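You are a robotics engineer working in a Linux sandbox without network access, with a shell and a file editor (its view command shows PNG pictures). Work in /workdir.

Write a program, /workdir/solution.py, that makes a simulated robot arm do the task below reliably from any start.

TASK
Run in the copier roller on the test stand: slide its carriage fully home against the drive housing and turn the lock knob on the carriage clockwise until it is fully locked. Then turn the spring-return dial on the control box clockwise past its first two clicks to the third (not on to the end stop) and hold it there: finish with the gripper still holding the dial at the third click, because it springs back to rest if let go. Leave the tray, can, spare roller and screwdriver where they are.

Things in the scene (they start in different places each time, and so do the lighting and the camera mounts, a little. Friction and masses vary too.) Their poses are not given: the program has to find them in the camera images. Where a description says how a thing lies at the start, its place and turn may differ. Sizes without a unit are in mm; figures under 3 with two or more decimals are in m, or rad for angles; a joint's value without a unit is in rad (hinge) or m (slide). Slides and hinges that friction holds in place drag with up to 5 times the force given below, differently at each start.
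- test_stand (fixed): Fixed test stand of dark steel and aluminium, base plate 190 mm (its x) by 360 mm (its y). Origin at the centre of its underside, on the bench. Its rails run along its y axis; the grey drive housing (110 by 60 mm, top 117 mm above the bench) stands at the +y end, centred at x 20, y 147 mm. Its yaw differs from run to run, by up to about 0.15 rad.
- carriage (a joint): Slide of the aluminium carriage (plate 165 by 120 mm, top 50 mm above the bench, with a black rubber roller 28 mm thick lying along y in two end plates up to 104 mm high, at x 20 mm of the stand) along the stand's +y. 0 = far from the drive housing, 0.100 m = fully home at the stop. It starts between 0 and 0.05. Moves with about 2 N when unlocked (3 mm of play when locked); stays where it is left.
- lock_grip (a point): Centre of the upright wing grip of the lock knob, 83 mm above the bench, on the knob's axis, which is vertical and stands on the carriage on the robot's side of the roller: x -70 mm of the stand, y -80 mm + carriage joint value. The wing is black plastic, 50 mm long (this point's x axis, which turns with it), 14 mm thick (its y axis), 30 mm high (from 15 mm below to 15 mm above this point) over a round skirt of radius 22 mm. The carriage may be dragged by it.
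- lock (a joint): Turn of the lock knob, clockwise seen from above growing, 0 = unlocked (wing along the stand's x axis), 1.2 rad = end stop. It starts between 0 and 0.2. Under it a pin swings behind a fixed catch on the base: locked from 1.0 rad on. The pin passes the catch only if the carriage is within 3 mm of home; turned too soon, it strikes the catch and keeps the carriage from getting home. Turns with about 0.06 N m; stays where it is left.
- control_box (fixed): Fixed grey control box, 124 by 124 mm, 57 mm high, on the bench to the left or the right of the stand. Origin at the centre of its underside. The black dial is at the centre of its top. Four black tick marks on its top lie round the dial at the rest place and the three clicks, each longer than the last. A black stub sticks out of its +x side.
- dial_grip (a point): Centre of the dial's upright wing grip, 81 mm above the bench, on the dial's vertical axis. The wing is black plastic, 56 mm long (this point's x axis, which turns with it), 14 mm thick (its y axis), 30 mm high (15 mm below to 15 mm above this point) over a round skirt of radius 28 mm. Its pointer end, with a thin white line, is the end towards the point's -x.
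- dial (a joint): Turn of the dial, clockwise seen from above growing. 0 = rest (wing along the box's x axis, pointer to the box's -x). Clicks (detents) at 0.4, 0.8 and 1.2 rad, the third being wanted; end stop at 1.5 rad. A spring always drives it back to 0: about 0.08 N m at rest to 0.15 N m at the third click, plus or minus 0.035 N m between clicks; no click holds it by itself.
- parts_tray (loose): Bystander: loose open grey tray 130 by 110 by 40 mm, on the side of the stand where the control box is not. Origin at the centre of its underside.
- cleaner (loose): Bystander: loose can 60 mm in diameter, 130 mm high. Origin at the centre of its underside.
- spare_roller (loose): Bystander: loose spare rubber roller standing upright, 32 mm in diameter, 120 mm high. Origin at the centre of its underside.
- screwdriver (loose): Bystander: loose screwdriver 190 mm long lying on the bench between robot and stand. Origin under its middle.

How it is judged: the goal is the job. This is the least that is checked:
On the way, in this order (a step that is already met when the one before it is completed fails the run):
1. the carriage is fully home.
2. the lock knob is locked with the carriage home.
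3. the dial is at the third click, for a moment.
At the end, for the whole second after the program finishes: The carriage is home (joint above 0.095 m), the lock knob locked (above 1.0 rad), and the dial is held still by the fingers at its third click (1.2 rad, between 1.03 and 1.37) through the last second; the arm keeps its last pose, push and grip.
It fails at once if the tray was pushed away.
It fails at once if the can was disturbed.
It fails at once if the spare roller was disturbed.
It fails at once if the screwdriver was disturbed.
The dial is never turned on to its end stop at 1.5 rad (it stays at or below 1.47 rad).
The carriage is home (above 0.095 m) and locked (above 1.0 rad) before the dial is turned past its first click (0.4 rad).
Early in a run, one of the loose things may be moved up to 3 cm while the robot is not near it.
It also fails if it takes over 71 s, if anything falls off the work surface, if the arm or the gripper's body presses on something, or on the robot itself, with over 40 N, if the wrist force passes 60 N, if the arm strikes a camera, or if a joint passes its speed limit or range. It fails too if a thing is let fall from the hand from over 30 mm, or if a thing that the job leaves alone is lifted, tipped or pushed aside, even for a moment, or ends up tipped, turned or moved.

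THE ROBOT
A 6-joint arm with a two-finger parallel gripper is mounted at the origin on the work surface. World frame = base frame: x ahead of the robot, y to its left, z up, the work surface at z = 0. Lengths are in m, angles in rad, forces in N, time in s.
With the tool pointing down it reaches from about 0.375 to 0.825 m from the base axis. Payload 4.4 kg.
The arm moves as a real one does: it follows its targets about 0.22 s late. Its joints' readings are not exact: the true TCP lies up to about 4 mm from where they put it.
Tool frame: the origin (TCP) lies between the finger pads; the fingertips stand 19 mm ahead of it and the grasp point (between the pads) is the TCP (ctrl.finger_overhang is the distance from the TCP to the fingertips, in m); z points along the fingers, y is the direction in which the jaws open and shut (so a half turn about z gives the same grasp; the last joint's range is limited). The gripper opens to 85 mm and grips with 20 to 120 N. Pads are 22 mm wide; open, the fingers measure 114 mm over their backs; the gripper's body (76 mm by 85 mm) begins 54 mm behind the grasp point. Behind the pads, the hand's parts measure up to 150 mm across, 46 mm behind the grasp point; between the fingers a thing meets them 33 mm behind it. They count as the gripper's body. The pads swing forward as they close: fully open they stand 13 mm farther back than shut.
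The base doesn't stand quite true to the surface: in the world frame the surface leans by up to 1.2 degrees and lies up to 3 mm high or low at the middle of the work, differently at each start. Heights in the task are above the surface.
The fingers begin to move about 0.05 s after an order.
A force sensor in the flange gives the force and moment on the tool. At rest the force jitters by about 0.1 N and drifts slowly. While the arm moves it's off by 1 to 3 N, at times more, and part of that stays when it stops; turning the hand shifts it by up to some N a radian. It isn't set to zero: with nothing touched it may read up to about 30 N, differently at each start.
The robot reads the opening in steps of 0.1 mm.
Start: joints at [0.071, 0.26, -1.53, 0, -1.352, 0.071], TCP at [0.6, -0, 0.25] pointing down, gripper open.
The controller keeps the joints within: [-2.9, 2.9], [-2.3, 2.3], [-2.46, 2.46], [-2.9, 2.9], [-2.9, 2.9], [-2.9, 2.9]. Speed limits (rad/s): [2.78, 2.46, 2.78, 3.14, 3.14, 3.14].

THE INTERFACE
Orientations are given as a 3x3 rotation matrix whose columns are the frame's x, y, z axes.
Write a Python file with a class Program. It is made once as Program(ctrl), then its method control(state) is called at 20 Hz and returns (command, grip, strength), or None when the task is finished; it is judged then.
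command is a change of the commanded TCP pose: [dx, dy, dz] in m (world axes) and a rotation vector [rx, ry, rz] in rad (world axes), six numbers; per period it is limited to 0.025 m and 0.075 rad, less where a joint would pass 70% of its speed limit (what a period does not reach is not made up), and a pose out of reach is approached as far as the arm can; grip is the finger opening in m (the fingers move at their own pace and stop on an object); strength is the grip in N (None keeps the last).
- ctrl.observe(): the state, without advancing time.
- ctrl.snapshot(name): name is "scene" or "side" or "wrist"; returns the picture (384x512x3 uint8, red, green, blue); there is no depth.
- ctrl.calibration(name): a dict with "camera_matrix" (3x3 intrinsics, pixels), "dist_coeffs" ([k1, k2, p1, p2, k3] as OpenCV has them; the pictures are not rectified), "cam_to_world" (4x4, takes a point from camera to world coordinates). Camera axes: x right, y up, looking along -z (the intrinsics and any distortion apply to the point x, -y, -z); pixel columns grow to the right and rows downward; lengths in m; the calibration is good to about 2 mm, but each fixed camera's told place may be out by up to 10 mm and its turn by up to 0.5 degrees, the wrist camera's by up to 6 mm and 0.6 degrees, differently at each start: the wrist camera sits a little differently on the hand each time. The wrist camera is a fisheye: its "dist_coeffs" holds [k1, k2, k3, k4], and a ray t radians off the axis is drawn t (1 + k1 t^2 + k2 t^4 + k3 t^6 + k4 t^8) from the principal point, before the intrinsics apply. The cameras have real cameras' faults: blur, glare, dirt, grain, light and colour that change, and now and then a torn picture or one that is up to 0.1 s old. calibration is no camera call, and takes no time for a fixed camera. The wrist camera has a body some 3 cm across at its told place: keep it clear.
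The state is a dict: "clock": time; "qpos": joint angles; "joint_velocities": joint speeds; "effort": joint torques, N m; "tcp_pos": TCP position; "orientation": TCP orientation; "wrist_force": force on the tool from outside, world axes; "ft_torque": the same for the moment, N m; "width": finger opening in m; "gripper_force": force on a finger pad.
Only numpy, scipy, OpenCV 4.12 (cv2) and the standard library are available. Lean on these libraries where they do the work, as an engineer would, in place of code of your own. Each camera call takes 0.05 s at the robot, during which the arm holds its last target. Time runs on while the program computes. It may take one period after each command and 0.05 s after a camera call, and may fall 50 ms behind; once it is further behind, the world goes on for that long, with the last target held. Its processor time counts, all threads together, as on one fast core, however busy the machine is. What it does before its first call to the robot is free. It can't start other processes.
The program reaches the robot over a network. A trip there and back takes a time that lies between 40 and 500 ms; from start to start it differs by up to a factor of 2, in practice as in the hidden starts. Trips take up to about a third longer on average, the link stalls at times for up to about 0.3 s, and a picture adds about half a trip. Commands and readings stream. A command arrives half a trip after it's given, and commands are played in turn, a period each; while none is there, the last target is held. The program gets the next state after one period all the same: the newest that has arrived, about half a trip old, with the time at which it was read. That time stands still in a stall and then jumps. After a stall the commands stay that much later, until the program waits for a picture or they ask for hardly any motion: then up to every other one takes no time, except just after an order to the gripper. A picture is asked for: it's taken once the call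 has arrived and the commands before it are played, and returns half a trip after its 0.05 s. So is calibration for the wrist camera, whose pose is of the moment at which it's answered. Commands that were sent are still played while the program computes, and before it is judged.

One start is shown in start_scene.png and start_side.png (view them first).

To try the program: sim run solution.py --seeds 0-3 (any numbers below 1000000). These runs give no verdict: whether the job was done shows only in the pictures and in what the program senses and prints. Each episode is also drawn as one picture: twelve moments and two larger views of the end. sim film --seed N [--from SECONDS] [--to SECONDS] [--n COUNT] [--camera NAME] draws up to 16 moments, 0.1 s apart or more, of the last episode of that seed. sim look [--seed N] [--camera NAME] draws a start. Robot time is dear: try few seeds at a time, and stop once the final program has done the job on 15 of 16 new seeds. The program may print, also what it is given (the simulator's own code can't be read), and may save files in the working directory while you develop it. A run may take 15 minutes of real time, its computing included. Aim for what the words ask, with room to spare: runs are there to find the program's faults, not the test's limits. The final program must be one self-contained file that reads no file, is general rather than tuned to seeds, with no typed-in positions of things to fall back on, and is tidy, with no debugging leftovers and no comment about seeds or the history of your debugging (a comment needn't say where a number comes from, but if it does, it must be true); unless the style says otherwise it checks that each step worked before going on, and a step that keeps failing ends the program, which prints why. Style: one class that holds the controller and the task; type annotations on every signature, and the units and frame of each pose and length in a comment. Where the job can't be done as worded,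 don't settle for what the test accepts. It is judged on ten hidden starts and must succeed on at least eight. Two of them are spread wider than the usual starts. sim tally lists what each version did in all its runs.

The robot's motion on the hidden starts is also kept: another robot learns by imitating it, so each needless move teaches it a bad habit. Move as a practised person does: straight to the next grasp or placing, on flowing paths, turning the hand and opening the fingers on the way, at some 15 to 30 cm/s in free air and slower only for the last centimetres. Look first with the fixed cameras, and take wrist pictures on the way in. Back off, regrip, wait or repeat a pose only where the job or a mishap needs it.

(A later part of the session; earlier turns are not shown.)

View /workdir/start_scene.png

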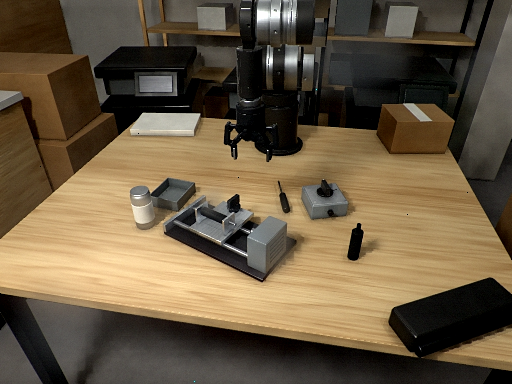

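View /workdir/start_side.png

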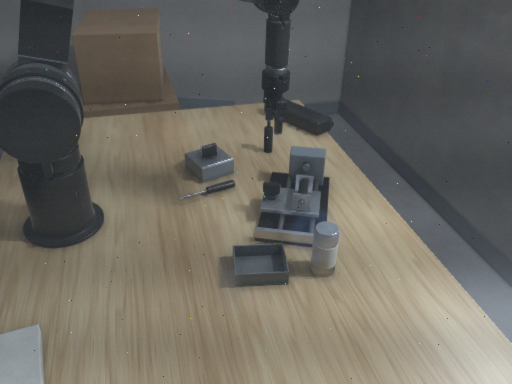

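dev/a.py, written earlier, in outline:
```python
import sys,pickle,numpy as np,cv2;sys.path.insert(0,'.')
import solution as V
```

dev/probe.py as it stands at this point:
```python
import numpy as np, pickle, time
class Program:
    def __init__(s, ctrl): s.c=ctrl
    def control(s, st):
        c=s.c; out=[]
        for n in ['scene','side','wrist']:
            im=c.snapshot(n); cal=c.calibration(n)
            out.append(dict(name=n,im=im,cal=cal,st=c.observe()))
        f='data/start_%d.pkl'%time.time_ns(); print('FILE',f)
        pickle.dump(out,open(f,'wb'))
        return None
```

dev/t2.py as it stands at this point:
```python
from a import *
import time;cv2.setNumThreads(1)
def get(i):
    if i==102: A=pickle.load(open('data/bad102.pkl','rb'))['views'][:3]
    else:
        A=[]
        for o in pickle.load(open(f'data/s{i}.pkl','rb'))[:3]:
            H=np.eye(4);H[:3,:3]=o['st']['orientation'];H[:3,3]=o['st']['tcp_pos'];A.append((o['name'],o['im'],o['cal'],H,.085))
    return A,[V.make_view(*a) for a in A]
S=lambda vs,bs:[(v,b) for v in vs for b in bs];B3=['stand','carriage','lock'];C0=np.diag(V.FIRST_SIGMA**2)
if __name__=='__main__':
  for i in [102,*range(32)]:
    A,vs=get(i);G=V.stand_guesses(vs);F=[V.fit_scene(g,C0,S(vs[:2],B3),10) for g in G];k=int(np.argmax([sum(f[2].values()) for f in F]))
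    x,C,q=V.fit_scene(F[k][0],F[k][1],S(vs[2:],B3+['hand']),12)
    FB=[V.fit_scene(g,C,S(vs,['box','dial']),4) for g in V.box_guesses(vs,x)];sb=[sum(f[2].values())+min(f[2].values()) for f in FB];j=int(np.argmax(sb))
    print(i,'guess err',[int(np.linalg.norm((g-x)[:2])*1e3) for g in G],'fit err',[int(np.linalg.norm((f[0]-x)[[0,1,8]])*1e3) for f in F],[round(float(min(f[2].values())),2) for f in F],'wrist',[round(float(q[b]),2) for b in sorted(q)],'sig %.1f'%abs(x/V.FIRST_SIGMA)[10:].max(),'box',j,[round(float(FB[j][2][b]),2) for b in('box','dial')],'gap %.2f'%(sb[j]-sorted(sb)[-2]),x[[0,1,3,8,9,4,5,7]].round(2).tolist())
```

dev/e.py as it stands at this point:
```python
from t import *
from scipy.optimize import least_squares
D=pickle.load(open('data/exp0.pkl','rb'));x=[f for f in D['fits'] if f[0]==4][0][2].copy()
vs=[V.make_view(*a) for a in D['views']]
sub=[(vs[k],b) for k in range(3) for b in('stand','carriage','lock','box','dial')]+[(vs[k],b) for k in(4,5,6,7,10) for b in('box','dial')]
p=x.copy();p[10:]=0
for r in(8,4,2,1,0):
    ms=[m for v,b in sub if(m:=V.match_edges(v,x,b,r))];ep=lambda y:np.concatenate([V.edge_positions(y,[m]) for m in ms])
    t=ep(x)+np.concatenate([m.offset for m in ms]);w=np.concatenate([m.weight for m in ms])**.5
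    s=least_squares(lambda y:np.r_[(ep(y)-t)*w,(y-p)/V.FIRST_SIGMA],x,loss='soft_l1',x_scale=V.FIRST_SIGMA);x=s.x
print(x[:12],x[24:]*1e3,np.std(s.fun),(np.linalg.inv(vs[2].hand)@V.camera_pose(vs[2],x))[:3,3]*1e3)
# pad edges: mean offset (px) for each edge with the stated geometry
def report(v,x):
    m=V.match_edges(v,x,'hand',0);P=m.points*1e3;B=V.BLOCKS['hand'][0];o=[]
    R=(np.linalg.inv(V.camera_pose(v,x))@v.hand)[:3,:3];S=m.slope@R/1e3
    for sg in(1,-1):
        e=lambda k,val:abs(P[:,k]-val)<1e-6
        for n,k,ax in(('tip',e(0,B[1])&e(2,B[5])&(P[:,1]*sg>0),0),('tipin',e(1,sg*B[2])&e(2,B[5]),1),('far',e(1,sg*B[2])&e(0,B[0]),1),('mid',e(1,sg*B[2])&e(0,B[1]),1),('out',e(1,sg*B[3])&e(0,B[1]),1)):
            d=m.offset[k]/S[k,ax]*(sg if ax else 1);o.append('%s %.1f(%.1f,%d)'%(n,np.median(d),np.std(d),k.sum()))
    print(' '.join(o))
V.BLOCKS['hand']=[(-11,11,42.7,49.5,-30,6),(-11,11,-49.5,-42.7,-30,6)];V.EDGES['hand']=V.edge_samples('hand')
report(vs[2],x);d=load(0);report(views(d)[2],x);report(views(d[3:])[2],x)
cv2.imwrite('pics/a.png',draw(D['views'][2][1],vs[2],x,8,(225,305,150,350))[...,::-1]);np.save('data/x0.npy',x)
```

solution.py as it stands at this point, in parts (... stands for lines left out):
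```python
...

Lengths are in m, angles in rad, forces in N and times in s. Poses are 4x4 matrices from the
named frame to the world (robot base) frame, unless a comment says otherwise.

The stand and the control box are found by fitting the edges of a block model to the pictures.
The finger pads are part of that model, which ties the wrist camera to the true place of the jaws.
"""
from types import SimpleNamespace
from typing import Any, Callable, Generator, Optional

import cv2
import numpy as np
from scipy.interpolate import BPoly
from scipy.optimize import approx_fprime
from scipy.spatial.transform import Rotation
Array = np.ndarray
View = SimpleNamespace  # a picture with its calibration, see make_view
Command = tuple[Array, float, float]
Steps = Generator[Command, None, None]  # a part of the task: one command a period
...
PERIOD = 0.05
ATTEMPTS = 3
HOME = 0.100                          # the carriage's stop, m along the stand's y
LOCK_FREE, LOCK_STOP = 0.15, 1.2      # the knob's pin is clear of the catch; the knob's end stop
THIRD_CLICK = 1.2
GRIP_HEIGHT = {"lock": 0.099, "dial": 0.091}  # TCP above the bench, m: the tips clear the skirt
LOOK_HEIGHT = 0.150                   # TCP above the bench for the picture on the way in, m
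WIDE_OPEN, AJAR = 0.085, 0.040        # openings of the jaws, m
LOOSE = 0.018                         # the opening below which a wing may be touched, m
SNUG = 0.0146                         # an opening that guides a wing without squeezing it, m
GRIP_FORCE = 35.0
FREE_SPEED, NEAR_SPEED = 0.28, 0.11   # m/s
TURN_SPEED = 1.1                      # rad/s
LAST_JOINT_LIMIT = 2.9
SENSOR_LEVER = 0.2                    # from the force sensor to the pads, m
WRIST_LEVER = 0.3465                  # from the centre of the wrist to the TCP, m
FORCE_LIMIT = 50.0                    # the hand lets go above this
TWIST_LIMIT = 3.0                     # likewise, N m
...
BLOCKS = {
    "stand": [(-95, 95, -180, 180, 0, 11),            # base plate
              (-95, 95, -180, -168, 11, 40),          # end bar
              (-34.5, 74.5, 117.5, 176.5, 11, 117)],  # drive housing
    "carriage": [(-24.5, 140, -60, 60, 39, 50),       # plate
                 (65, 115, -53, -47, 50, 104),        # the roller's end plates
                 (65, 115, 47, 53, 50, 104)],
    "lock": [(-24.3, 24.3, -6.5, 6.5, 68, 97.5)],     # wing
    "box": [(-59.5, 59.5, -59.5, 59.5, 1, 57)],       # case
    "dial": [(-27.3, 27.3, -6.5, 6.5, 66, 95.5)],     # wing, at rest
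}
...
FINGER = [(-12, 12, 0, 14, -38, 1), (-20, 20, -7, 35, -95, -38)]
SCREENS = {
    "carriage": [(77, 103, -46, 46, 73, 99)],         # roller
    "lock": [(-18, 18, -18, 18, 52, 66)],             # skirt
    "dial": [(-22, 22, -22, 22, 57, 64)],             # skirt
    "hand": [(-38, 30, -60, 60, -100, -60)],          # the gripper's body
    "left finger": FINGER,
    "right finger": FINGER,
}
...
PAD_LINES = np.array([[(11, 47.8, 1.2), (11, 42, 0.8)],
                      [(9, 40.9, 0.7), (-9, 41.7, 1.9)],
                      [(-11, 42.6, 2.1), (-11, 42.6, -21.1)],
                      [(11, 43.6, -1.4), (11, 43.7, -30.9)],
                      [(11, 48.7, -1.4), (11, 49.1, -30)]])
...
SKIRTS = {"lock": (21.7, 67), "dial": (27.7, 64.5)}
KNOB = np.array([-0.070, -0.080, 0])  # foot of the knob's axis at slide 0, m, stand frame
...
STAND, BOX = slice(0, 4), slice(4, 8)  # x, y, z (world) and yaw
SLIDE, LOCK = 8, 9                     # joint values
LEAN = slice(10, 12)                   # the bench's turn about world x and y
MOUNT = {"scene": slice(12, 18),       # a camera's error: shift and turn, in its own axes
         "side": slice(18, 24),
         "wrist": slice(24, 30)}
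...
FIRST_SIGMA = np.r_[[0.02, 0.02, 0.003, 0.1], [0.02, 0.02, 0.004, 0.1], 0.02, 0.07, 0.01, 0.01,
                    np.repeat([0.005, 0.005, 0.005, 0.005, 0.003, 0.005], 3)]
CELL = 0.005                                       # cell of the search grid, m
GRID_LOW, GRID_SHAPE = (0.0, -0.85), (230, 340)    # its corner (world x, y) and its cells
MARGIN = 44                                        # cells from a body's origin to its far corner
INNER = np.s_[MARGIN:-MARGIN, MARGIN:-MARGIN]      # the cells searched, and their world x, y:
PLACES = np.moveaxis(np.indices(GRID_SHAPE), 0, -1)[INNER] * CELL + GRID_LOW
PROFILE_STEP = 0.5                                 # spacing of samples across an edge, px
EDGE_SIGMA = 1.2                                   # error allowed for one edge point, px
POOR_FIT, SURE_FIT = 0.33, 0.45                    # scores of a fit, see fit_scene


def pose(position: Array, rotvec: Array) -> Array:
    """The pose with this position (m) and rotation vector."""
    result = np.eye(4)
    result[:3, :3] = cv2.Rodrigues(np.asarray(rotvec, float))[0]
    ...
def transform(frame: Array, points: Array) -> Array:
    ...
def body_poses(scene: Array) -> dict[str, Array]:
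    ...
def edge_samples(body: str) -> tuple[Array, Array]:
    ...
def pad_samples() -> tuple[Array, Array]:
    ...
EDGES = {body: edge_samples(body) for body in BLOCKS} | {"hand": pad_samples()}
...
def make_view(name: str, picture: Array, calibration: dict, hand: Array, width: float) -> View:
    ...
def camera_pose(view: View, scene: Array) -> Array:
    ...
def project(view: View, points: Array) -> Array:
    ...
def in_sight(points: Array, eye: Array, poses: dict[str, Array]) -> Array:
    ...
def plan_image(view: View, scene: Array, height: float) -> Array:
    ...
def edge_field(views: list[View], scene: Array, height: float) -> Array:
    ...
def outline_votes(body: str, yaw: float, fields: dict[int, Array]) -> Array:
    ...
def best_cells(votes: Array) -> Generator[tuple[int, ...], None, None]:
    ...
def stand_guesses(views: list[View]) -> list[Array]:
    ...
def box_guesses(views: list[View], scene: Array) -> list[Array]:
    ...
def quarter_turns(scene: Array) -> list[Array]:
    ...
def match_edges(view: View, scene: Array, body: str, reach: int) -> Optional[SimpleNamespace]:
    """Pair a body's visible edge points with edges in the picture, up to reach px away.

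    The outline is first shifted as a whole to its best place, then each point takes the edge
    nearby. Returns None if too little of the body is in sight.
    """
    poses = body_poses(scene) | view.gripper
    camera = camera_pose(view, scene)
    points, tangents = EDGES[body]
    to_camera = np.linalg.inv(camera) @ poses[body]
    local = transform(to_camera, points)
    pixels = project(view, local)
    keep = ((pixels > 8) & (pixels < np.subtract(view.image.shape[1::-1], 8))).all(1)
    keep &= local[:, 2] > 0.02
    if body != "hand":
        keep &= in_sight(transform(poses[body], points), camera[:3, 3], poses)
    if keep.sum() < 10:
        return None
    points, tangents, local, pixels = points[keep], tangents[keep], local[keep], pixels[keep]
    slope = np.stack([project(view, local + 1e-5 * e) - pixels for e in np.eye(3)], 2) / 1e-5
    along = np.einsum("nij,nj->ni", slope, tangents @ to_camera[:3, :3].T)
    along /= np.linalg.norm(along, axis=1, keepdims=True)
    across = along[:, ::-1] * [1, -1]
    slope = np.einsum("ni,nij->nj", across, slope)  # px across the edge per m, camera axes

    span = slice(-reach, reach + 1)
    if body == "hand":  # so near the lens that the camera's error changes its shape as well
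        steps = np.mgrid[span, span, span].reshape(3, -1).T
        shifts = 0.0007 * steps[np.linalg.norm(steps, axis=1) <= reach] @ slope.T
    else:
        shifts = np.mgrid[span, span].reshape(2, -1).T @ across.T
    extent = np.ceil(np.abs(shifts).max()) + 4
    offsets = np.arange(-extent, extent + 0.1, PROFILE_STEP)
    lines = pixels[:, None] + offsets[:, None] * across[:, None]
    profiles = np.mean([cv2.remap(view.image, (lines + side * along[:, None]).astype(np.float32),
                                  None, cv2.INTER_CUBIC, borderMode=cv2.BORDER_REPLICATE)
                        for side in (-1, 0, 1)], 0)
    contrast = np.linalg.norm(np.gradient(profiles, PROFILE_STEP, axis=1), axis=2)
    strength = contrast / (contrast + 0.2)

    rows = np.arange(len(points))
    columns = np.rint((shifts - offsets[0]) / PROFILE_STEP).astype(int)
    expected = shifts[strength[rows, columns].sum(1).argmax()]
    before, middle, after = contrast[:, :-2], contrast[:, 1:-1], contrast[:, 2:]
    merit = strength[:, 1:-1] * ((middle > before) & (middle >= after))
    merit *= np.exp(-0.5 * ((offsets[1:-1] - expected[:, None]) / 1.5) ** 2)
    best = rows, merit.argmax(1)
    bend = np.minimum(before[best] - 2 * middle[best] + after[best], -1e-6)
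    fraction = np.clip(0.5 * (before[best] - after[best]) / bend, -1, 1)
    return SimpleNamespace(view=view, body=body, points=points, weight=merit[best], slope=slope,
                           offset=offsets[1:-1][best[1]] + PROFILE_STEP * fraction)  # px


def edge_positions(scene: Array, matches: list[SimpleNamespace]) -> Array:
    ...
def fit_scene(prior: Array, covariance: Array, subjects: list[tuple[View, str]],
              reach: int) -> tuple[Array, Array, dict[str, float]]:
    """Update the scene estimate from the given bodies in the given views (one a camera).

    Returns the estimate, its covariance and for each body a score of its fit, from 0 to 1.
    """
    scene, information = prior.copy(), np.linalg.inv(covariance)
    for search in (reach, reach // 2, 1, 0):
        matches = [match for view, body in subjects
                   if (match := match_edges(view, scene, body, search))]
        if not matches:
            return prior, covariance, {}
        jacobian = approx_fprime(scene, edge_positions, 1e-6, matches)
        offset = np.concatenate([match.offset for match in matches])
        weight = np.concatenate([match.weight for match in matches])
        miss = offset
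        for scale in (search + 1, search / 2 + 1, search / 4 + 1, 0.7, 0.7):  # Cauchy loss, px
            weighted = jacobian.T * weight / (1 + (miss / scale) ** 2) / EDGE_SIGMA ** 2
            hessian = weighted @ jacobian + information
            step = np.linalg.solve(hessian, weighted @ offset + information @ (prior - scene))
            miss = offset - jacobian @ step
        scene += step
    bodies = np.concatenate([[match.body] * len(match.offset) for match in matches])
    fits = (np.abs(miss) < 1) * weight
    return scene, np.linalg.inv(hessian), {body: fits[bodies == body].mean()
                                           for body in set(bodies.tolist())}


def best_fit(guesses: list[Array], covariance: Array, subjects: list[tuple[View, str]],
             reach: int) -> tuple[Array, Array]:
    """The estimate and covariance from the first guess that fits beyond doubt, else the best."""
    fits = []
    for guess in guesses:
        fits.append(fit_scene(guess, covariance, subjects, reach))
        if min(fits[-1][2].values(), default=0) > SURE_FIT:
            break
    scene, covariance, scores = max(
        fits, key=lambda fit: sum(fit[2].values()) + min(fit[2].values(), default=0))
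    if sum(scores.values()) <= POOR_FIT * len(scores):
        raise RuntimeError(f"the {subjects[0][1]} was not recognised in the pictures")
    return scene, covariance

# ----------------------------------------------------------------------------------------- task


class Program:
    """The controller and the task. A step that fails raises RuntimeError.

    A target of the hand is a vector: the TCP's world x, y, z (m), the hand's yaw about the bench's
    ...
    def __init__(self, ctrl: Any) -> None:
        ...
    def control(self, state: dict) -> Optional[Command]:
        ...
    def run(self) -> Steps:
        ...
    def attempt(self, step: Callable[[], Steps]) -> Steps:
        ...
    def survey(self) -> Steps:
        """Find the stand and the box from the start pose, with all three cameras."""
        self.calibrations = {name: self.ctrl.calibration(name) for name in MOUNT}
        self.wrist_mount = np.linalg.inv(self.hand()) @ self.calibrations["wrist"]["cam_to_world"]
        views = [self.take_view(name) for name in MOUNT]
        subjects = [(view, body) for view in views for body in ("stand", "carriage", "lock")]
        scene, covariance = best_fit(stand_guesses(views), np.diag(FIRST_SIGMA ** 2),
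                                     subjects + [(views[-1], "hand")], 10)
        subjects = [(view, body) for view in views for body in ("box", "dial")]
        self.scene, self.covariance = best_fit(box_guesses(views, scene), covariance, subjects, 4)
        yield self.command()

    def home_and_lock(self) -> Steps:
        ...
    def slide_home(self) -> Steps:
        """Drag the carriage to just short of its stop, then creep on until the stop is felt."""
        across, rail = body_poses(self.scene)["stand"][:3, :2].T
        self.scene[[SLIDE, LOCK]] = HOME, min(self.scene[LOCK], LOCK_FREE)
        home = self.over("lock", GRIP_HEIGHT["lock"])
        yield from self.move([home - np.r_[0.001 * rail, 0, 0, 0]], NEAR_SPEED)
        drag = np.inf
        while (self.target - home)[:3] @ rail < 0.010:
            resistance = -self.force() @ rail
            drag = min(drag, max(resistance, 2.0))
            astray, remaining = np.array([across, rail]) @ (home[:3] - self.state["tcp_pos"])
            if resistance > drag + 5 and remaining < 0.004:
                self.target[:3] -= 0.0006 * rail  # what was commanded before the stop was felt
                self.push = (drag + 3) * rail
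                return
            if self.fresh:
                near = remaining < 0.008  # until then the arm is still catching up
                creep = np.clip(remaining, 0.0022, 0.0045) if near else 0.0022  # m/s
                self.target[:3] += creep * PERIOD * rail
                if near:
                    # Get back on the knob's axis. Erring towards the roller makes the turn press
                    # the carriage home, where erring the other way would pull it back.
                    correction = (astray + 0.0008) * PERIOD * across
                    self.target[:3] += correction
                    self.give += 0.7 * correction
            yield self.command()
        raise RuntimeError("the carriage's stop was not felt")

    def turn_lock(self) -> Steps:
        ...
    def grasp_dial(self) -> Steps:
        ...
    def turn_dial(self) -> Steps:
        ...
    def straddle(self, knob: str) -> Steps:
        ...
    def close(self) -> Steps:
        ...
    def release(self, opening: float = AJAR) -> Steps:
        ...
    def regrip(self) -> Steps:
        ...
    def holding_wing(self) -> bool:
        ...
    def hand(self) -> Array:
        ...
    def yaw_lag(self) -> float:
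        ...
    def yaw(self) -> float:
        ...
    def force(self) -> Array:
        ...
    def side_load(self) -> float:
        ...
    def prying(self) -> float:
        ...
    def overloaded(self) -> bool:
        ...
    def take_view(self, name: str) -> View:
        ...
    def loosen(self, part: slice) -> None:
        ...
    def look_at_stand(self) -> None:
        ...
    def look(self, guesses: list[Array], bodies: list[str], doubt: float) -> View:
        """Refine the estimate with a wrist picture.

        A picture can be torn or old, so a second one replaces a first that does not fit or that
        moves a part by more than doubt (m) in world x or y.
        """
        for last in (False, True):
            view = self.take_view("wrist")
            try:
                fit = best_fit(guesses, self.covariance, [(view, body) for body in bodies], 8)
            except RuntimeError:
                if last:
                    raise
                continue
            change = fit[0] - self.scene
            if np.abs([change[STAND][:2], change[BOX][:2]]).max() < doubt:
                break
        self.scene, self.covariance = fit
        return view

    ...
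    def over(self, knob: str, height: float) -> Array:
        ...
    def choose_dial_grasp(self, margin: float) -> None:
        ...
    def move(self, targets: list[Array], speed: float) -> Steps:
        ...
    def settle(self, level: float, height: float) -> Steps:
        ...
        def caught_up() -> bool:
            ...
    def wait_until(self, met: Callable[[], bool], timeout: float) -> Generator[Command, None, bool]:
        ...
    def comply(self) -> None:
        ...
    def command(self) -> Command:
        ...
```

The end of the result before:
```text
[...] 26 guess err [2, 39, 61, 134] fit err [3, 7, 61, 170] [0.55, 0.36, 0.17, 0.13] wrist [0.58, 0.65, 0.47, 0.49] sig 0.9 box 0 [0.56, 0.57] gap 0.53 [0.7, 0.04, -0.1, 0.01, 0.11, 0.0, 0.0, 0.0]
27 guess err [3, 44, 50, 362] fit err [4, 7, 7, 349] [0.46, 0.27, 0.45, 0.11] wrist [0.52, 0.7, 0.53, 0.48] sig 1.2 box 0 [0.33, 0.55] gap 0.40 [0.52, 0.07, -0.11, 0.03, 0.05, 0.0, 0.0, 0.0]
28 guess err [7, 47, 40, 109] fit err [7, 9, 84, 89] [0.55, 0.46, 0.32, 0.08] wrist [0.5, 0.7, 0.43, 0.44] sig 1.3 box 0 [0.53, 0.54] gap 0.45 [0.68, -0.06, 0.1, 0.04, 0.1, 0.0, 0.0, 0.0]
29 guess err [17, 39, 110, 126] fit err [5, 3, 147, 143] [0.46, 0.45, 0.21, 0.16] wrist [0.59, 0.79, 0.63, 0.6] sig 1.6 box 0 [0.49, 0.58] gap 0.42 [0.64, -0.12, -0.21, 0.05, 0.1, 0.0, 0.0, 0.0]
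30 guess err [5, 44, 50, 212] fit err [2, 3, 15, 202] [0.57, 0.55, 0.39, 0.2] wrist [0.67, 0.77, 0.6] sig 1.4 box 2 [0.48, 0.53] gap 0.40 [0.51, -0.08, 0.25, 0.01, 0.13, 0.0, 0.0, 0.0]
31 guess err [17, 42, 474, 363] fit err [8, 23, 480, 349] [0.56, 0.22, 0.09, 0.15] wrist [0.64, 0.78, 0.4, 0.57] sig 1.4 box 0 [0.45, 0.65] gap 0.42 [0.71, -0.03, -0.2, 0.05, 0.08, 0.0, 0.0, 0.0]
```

```bash
cd /workdir; python3 - <<'E'
s=open('solution.py').read()
def rep(a,b):
    global s
    assert s.count(a)==1,a
    s=s.replace(a,b)
def cut(a,b,t):
    global s
    i=s.index(a);j=s.index(b,i) if b else len(s);s=s[:i]+t+s[j:]
cut('    if sum(scores.values()) <= POOR','# -----------------------------------------------------------------------------------------  task'.replace('  task',' task'),'''    scores.pop("hand", None)  # the pads fit wherever the hand is
    if sum(scores.values()) <= POOR_FIT * len(scores):
        raise RuntimeError(f"the {subjects[0][1]} was not recognised in the pictures")
    return scene, covariance


def find_scene(fixed: list[View], wrist: View) -> tuple[Array, Array]:
    """The first scene estimate and its covariance, from a view of each camera."""
    views, vague = [*fixed, wrist], np.diag(FIRST_SIGMA ** 2)
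    parts = ["stand", "carriage", "lock"]
    # The fixed cameras go first: from afar, a rough guess is only a few pixels out.
    guess, _ = best_fit(stand_guesses(views), vague, list(product(fixed, parts)), 10)
    guess[LEAN.start:] = 0  # the lean and the cameras' errors are estimated afresh
    scene, covariance = best_fit([guess], vague, [*product(views, parts), (wrist, "hand")], 12)
    return best_fit(box_guesses(views, scene), covariance, list(product(views, ["box", "dial"])), 4)

''')
rep('from types import','from itertools import product\nfrom types import')
cut('        views = [self.take_view(name) for name in MOUNT]','        yield self.command()','''        fixed = [self.take_view("scene"), self.take_view("side")]
        self.scene, self.covariance = find_scene(fixed, self.take_view("wrist"))
''')
rep('0.33, 0.45','0.37, 0.45')
rep('''        moves a part by more than doubt (m) in world x or y.
''','''        moves a part by more than doubt (m) in world x or y. That one is searched more widely.
''')
rep('[(view, body) for body in bodies], 8)','[(view, body) for body in bodies],\n                               36 if last else 8)')
rep('''        steps = np.mgrid[span, span, span].reshape(3, -1).T
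        shifts = 0.0007 * steps[np.linalg.norm(steps, axis=1) <= reach] @ slope.T
    else:
        shifts = np.mgrid[span, span].reshape(2, -1).T @ across.T
''','''        radius = min(reach, 11)  # in steps of 0.7 mm
        steps = np.indices([2 * radius + 1] * 3).reshape(3, -1).T - radius
        shifts = 0.0007 * steps[np.linalg.norm(steps, axis=1) <= radius] @ slope.T
    else:
        shifts = (np.indices([2 * reach + 1] * 2).reshape(2, -1).T - reach) @ across.T
''')
rep('    span = slice(-reach, reach + 1)\n','')
rep('for search in (reach, reach // 2, 1, 0)','for search in (reach, reach // 2, 1 + reach // 12, 0)')
open('solution.py','w').write(s)
E
cat > dev/t3.py <<'E'
from t2 import *
fs=V.fit_scene;Q=[]
def spy(*a): r=fs(*a);Q.append(r[2]);return r
V.fit_scene=spy
for i in [*range(32),102]:
    A,vs=get(i);Q.clear();t=time.time();x,C=V.find_scene(vs[:2],vs[2]);q=[q for q in Q if 'hand' in q][0]
    print(i,'%.2f'%(time.time()-t),[round(float(q[b]),2) for b in sorted(q)],'sig %.1f'%abs(x/V.FIRST_SIGMA)[10:].max(),x[[0,1,3,8,9,4,5,7]].round(3).tolist())
D=pickle.load(open('data/bad102.pkl','rb'));v=V.make_view(*D['views'][3]);C[range(3),range(3)]+=9e-6
for d in((0,0),(0,-.03),(.02,.02),(-.015,.01)):
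    p=x.copy();p[:2]+=d;y,_,q=fs(p,C,S([v],B3+['hand']),36);print(d,(V.body_poses(y)['lock']-V.body_poses(x)['lock'])[:3,3]*1e3,(y-x)[[8,24,25,26]]*1e3,[round(float(q[b]),2) for b in sorted(q)])
E
awk 'length>100{print FNR": "length}' solution.py; OMP_NUM_THREADS=1 python3 dev/t3.py
```

```text
Traceback (most recent call last):
  File "/workdir/dev/t3.py", line 6, in <module>
    A,vs=get(i);Q.clear();t=time.time();x,C=V.find_scene(vs[:2],vs[2]);q=[q for q in Q if 'hand' in q][0]
                                                                         ~~~~~~~~~~~~~~~~~~~~~~~~~~~~~^^^
IndexError: list index out of range
```

```bash
cd /workdir; sed -i 's/Q.append(r\[2\])/Q.append(dict(r[2]))/' dev/t3.py; OMP_NUM_THREADS=1 python3 dev/t3.py
```

```text
0 0.55 [0.55, 0.8, 0.67, 0.62] sig 1.5 [0.618, 0.082, 0.356, 0.019, 0.2, 0.551, -0.292, 0.086]
1 0.51 [0.57, 0.75, 0.51, 0.56] sig 1.3 [0.511, 0.148, 0.387, 0.036, 0.142, 0.564, -0.329, 0.087]
2 0.51 [0.61, 0.77, 0.6, 0.62] sig 1.4 [0.683, 0.025, -0.138, 0.045, 0.069, 0.48, -0.288, -0.023]
3 0.54 [0.62, 0.72, 0.69, 0.63] sig 1.4 [0.622, 0.076, 0.062, 0.043, 0.063, 0.545, -0.301, 0.641]
4 0.51 [0.58, 0.83, 0.59, 0.59] sig 1.3 [0.66, -0.051, 0.141, 0.024, 0.072, 0.461, -0.27, -0.042]
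5 0.59 [0.58, 0.84, 0.63, 0.61] sig 2.0 [0.704, -0.038, -0.297, 0.043, 0.019, 0.452, 0.304, -0.624]
6 0.53 [0.57, 0.7, 0.55, 0.59] sig 1.6 [0.606, 0.002, 0.359, 0.027, 0.029, 0.483, 0.424, -0.084]
7 0.90 [0.57, 0.74, 0.61, 0.64] sig 1.5 [0.5, 0.109, -0.186, 0.025, 0.095, 0.569, -0.39, 0.108]
8 0.51 [0.57, 0.67, 0.59, 0.61] sig 0.9 [0.514, -0.005, -0.304, 0.009, 0.048, 0.492, 0.31, 0.082]
9 0.54 [0.57, 0.78, 0.53, 0.58] sig 1.6 [0.708, -0.084, -0.362, 0.045, 0.093, 0.422, 0.452, 0.276]
10 0.52 [0.6, 0.8, 0.54, 0.6] sig 1.1 [0.581, -0.045, -0.034, 0.015, 0.072, 0.432, -0.383, -0.196]
11 0.93 [0.59, 0.81, 0.59, 0.61] sig 1.0 [0.489, 0.096, 0.001, 0.03, 0.026, 0.557, 0.386, -0.44]
12 0.52 [0.6, 0.82, 0.51, 0.59] sig 1.6 [0.482, 0.14, -0.108, 0.047, 0.111, 0.459, -0.39, -0.296]
13 0.52 [0.62, 0.83, 0.63, 0.63] sig 1.8 [0.694, -0.015, -0.475, 0.05, -0.013, 0.545, -0.287, -0.726]
14 0.52 [0.6, 0.74, 0.58, 0.61] sig 1.1 [0.711, 0.05, -0.054, 0.002, 0.032, 0.466, 0.389, 0.03]
15 0.49 [0.56, 0.72, 0.54, 0.62] sig 1.7 [0.563, -0.008, -0.452, 0.039, 0.076, 0.44, 0.239, -0.565]
16 0.93 [0.59, 0.77, 0.52, 0.61] sig 1.3 [0.647, -0.033, -0.441, 0.019, 0.133, 0.493, -0.343, 0.126]
17 0.53 [0.55, 0.83, 0.61, 0.6] sig 1.7 [0.639, -0.074, -0.013, 0.04, 0.088, 0.402, 0.356, 0.374]
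18 0.49 [0.58, 0.77, 0.57, 0.65] sig 1.3 [0.638, 0.103, -0.297, 0.006, 0.076, 0.511, 0.416, 0.062]
19 0.49 [0.61, 0.81, 0.55, 0.64] sig 1.3 [0.593, -0.056, -0.012, 0.026, 0.106, 0.552, 0.337, 0.125]
20 0.63 [0.59, 0.84, 0.55, 0.59] sig 1.4 [0.627, 0.047, 0.249, 0.031, 0.104, 0.423, 0.317, 0.254]
21 0.48 [0.59, 0.78, 0.55, 0.61] sig 1.1 [0.575, -0.075, 0.006, 0.023, 0.102, 0.567, 0.285, -0.412]
22 0.54 [0.6, 0.81, 0.59, 0.65] sig 1.6 [0.661, -0.037, -0.305, 0.02, 0.103, 0.394, 0.392, 0.735]
23 0.48 [0.56, 0.77, 0.56, 0.63] sig 1.6 [0.71, 0.013, -0.328, 0.001, 0.132, 0.431, -0.319, -0.118]
24 0.56 [0.55, 0.73, 0.63, 0.6] sig 2.0 [0.532, 0.069, 0.147, 0.036, 0.157, 0.61, -0.347, -0.12]
25 0.53 [0.58, 0.76, 0.61, 0.64] sig 1.7 [0.637, 0.033, -0.32, 0.031, 0.098, 0.365, -0.387, 0.052]
26 0.52 [0.56, 0.65, 0.55, 0.61] sig 0.9 [0.704, 0.037, -0.102, 0.008, 0.114, 0.416, 0.356, 0.025]
27 0.91 [0.48, 0.7, 0.55, 0.6] sig 1.2 [0.515, 0.073, -0.111, 0.03, 0.032, 0.377, -0.311, -0.621]
28 0.53 [0.55, 0.7, 0.52, 0.51] sig 1.3 [0.677, -0.058, 0.103, 0.037, 0.107, 0.461, -0.392, 0.186]
29 0.52 [0.55, 0.8, 0.52, 0.51] sig 1.7 [0.643, -0.118, -0.212, 0.049, 0.095, 0.565, -0.395, -0.153]
30 0.61 [0.61, 0.77, 0.56, 0.58] sig 1.4 [0.507, -0.085, 0.252, 0.006, 0.147, 0.471, 0.298, -0.53]
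31 0.94 [0.58, 0.78, 0.51, 0.62] sig 1.6 [0.712, -0.033, -0.196, 0.049, 0.068, 0.45, -0.317, -0.196]
102 0.50 [0.6, 0.75, 0.46, 0.63] sig 1.9 [0.544, -0.094, -0.404, 0.028, 0.045, 0.435, -0.41, -0.364]
(0, 0) [-0.5  1.7 -0.7] [ 0.3  0.1 -0.1  0.5] [0.61, 0.73, 0.57, 0.57]
(0, -0.03) [ 0.1  1.7 -0.3] [ 0.3  0.8 -0.4  0.6] [0.6, 0.73, 0.56, 0.57]
(0.02, 0.02) [-1.   2.  -1.1] [0.  0.  0.5 0.2] [0.63, 0.73, 0.54, 0.55]
(-0.015, 0.01) [-0.5  1.5 -0.9] [ 0.4 -0.4 -0.3  0.6] [0.62, 0.73, 0.56, 0.57]
```

```bash
cd /workdir; for r in 200-203 204-207; do sim run solution.py --seeds $r | grep -v printed: | sed 's/peaks (.*): /peaks /' | tee last.txt; grep -q -e stopped -e Giving last.txt && break; done
```

```text
seed 200: ran (21.26 s, 0.6 s of it while the program computed)
  peaks {'wrist_N': 21.62, 'joint_speed': 0.34}
    Home and locked: carriage at 0.1007 m, knob at 1.23 rad.
    Done: holding the dial at 1.19 rad.
seed 201: ran (6.42 s, 2.62 s of it while the program computed)
  peaks {'wrist_N': 0.02, 'joint_speed': 0.0}
    Trying again: the box was not recognised in the pictures.
    Trying again: the box was not recognised in the pictures.
    Giving up: the box was not recognised in the pictures.
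seed 202: ran (21.12 s, 0.53 s of it while the program computed)
  peaks {'wrist_N': 40.81, 'joint_speed': 0.49}
    Home and locked: carriage at 0.0995 m, knob at 1.21 rad.
    Done: holding the dial at 1.19 rad.
seed 203: ran (5.23 s, 1.51 s of it while the program computed)
  peaks {'wrist_N': 0.01, 'joint_speed': 0.0}
    Trying again: the stand was not recognised in the pictures.
    Trying again: the stand was not recognised in the pictures.
    Giving up: the stand was not recognised in the pictures.
seed 200 drawn, picture: /workdir/pics/film_62_200.png
seed 202 drawn, picture: /workdir/pics/film_62_202.png
4 run
```

```bash
cd /workdir; sim run dev/probe.py --seeds 201,203 > log.txt; awk '/^seed.*ran/{s=$2;sub(":","",s)} /FILE/{print "mv",$2,"data/s" s ".pkl"}' log.txt | sh
cat > dev/t4.py <<'E'
from t2 import *
fs=V.fit_scene
def spy(*a): r=fs(*a);print(a[0][[0,1,3,8,4,5,7]]*1e3,r[0][[0,1,3,8,4,5,7]]*1e3,{b:round(float(r[2][b]),2) for b in sorted(r[2])});return r
V.fit_scene=spy;T=[]
for i in map(int,sys.argv[1:]):
    A,vs=get(i);T.append(np.hstack([a[1] for a in A]))
    try: V.find_scene(vs[:2],vs[2])
    except RuntimeError as e: print(e)
cv2.imwrite('pics/a.png',cv2.resize(np.vstack(T)[...,::-1],None,fx=1.25,fy=1.25))
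E
python3 dev/t4.py 201 203
```

View /workdir/pics/a.png

```text
[ 615.   60. -120.   30.    0.    0.    0.] [ 615.    70.4 -112.1   27.4    0.     0.     0. ] {'carriage': 0.62, 'lock': 0.52, 'stand': 0.65}
[ 615.    70.4 -112.1   27.4    0.     0.     0. ] [ 611.5   65.1 -109.1   27.9    0.     0.     0. ] {'carriage': 0.63, 'hand': 0.82, 'lock': 0.59, 'stand': 0.64}
[ 611.5   65.1 -109.1   27.9  530.  -290.   294.5] [ 611.7   65.8 -109.7   27.7  522.9 -287.1  333.2] {'box': 0.29, 'dial': 0.22}
[  611.5    65.1  -109.1    27.9   530.   -290.  -1276.3] [  611.7    65.8  -109.9    27.7   521.   -287.3 -1252.3] {'box': 0.31, 'dial': 0.23}
[ 611.5   65.1 -109.1   27.9  450.   360.   589. ] [ 611.4   65.5 -109.    27.9  449.   353.9  545.2] {'box': 0.22, 'dial': 0.35}
[ 611.5   65.1 -109.1   27.9  450.   360.  -981.7] [ 611.5   65.1 -108.6   27.9  453.1  356.5 -990.5] {'box': 0.21, 'dial': 0.26}
[ 611.5   65.1 -109.1   27.9  470.   325.   392.7] [ 611.2   65.2 -108.9   27.9  452.8  341.5  272.3] {'box': 0.25, 'dial': 0.38}
[  611.5    65.1  -109.1    27.9   470.    325.  -1178.1] [  611.4    65.   -109.2    27.9   460.3   336.7 -1212.5] {'box': 0.22, 'dial': 0.24}
[ 611.5   65.1 -109.1   27.9  565.   345.    98.2] [ 611.6   65.2 -109.6   27.9  559.4  349.1  174.5] {'box': 0.25, 'dial': 0.18}
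[  611.5    65.1  -109.1    27.9   565.    345.  -1472.6] [  611.7    65.2  -109.5    27.9   558.3   354.7 -1402.3] {'box': 0.25, 'dial': 0.18}
the box was not recognised in the pictures
[610. -85.   0.  30.   0.   0.   0.] [613.4 -76.4   2.4  19.7   0.    0.    0. ] {'carriage': 0.31, 'lock': 0.29, 'stand': 0.46}
[ 550.  -285.  -360.     7.5    0.     0.     0. ] [ 560.9 -269.1 -341.9    2.     0.     0.     0. ] {'carriage': 0.15, 'lock': 0.13, 'stand': 0.14}
[ 530. -320. -240.   45.    0.    0.    0.] [ 554.6 -274.6 -339.7  -45.5    0.     0.     0. ] {'carriage': 0.2, 'lock': 0.08, 'stand': 0.11}
[610.  30. -60.  30.   0.   0.   0.] [ 607.1  -29.  -114.3  106.     0.     0.     0. ] {'carriage': 0.16, 'lock': 0.08, 'stand': 0.18}
the stand was not recognised in the pictures
```

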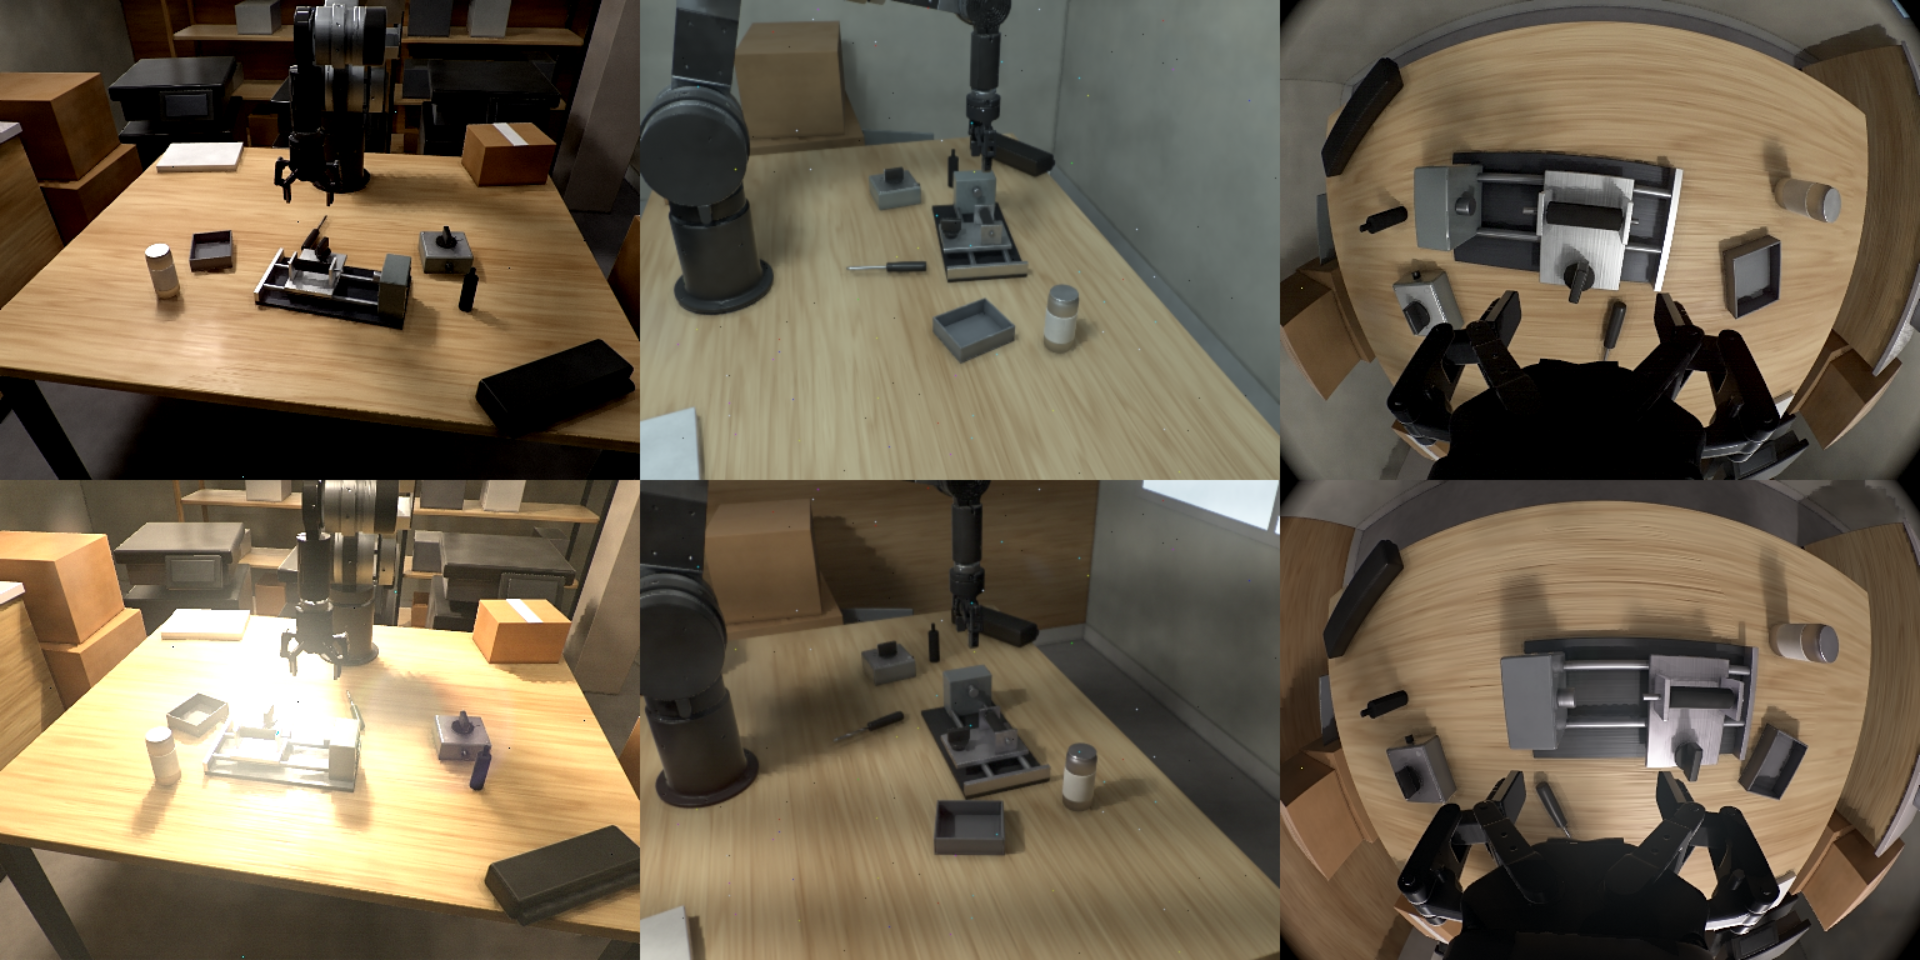

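```bash
cd /workdir; cat > dev/t5.py <<'E'
from t2 import *
V.POOR_FIT=.25;R=[]
for i in [*range(32),102,201,203]:
    A,vs=get(i);x,C=V.find_scene(vs[:2],vs[2])
    if i==201:
        C[4:8,4:8]+=np.diag(V.FIRST_SIGMA[4:8]**2);G=[]
        for y in np.arange(-.8,.8,.2): g=x.copy();g[4:8]=.45,.35,x[6],y;G.append(g)
        x,C=V.best_fit(G,C,S(vs,['box','dial']),6);print(x[4:8]*1e3)
    R.append((vs,x))
def mask(v,x):
    m=np.ones(v.image.shape[:2],np.float32);Ci=np.linalg.inv(V.camera_pose(v,x))
    for b,P in v.gripper.items():
        for k in V.SCREENS[b]:
            c=np.array(list(V.product(*np.reshape(k,(3,2)))))/1e3;cv2.fillConvexPoly(m,cv2.convexHull(V.project(v,V.transform(Ci@P,c)).astype(np.int32)),0)
    return cv2.erode(m,np.ones((9,9)))
ring=cv2.circle(np.zeros((21,21),np.float32),(10,10),9,1.,1);ring/=ring.sum();yaws=np.linspace(-np.pi/4,np.pi/4,16,endpoint=False)
for nv,sg,lv,dk,mk in [(3,1.8,[57],.3,0),(2,1.8,[57],.3,0),(3,1,[57],.3,0),(3,1,[1,57],.2,0),(2,1,[1,57],.2,0),(3,1,[57],.3,1),(3,1,[1,57],.2,1),(3,1,[1,57],.35,1),(3,.7,[1,57],.35,1),(3,.7,[1,57],.35,0)]:
    o=[]
    for vs,x in R:
        F={h:0 for h in lv};D=0
        for v in vs[:nv]:
            mv=V.View(**{**vars(v),'image':mask(v,x)}) if mk else None
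            for h in lv:
                dx,dy=np.gradient(V.plan_image(v,x,h/1e3),axis=(0,1));xx,yy,xy=(dx*dx).mean(2),(dy*dy).mean(2),(dx*dy).mean(2);w=V.plan_image(mv,x,h/1e3) if mk else 1
                F[h]=F[h]+np.stack([cv2.GaussianBlur(p,(0,0),sg)-cv2.GaussianBlur(p,(0,0),8) for p in np.stack([yy-xx,-2*xy])/(xx+yy+.12**2)*w/nv])
            D=D+w*np.clip(cv2.filter2D(V.plan_image(v,x,.057),-1,ring)-cv2.blur(V.plan_image(v,x,.072),(6,6)),-.5,.5).mean(2)/nv
        vo=np.array([V.outline_votes('box',y,F) for y in yaws])+dk*D[V.INNER];d=np.linalg.norm(V.PLACES-x[4:6],axis=2);n=np.where(d<.04,vo,-1);t,r,c=np.unravel_index(n.argmax(),n.shape)
        o.append((n.max()/vo[:,d>.06].max(),d[r,c]*1e3,abs((yaws[t]-x[7]+np.pi/4)%(np.pi/2)-np.pi/4)))
    o=np.array(o);print(nv,sg,lv,dk,mk,'ratio',np.sort(o[:,0])[[0,1,2,3,17]].round(2).tolist(),'pos',np.sort(o[:,1])[-3:],'yaw',np.sort(o[:,2])[-3:].round(2).tolist())
E
OMP_NUM_THREADS=1 python3 dev/t5.py
```

```text
[446.2 341.7  -2.5  84.7]
3 1.8 [57] 0.3 0 ratio [0.82, 0.86, 0.93, 0.98, 1.2] pos [13.3 14.5 15.9] yaw [0.16, 0.26, 0.41]
2 1.8 [57] 0.3 0 ratio [0.78, 0.81, 0.81, 0.81, 1.04] pos [15.7 17.2 18.8] yaw [0.68, 0.7, 0.7]
3 1 [57] 0.3 0 ratio [0.82, 0.82, 0.94, 0.95, 1.21] pos [10.5 13.3 14.5] yaw [0.1, 0.11, 0.16]
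3 1 [1, 57] 0.2 0 ratio [0.44, 0.49, 0.58, 0.58, 0.82] pos [27.9 30.8 36.1] yaw [0.23, 0.3, 0.44]
2 1 [1, 57] 0.2 0 ratio [0.5, 0.51, 0.62, 0.62, 0.78] pos [29.2 35.  39.4] yaw [0.43, 0.47, 0.58]
3 1 [57] 0.3 1 ratio [0.48, 0.73, 0.77, 0.8, 1.11] pos [14.5 15.3 16.1] yaw [0.1, 0.11, 0.7]
3 1 [1, 57] 0.2 1 ratio [0.44, 0.52, 0.54, 0.58, 0.76] pos [30.8 31.1 33. ] yaw [0.24, 0.38, 0.44]
3 1 [1, 57] 0.35 1 ratio [0.52, 0.59, 0.66, 0.68, 0.89] pos [26.2 28.8 33. ] yaw [0.23, 0.24, 0.3]
3 0.7 [1, 57] 0.35 1 ratio [0.51, 0.6, 0.64, 0.68, 0.88] pos [27.4 28.8 33. ] yaw [0.23, 0.24, 0.24]
3 0.7 [1, 57] 0.35 0 ratio [0.52, 0.62, 0.68, 0.72, 0.92] pos [27.4 28.8 36.1] yaw [0.2, 0.22, 0.24]
```

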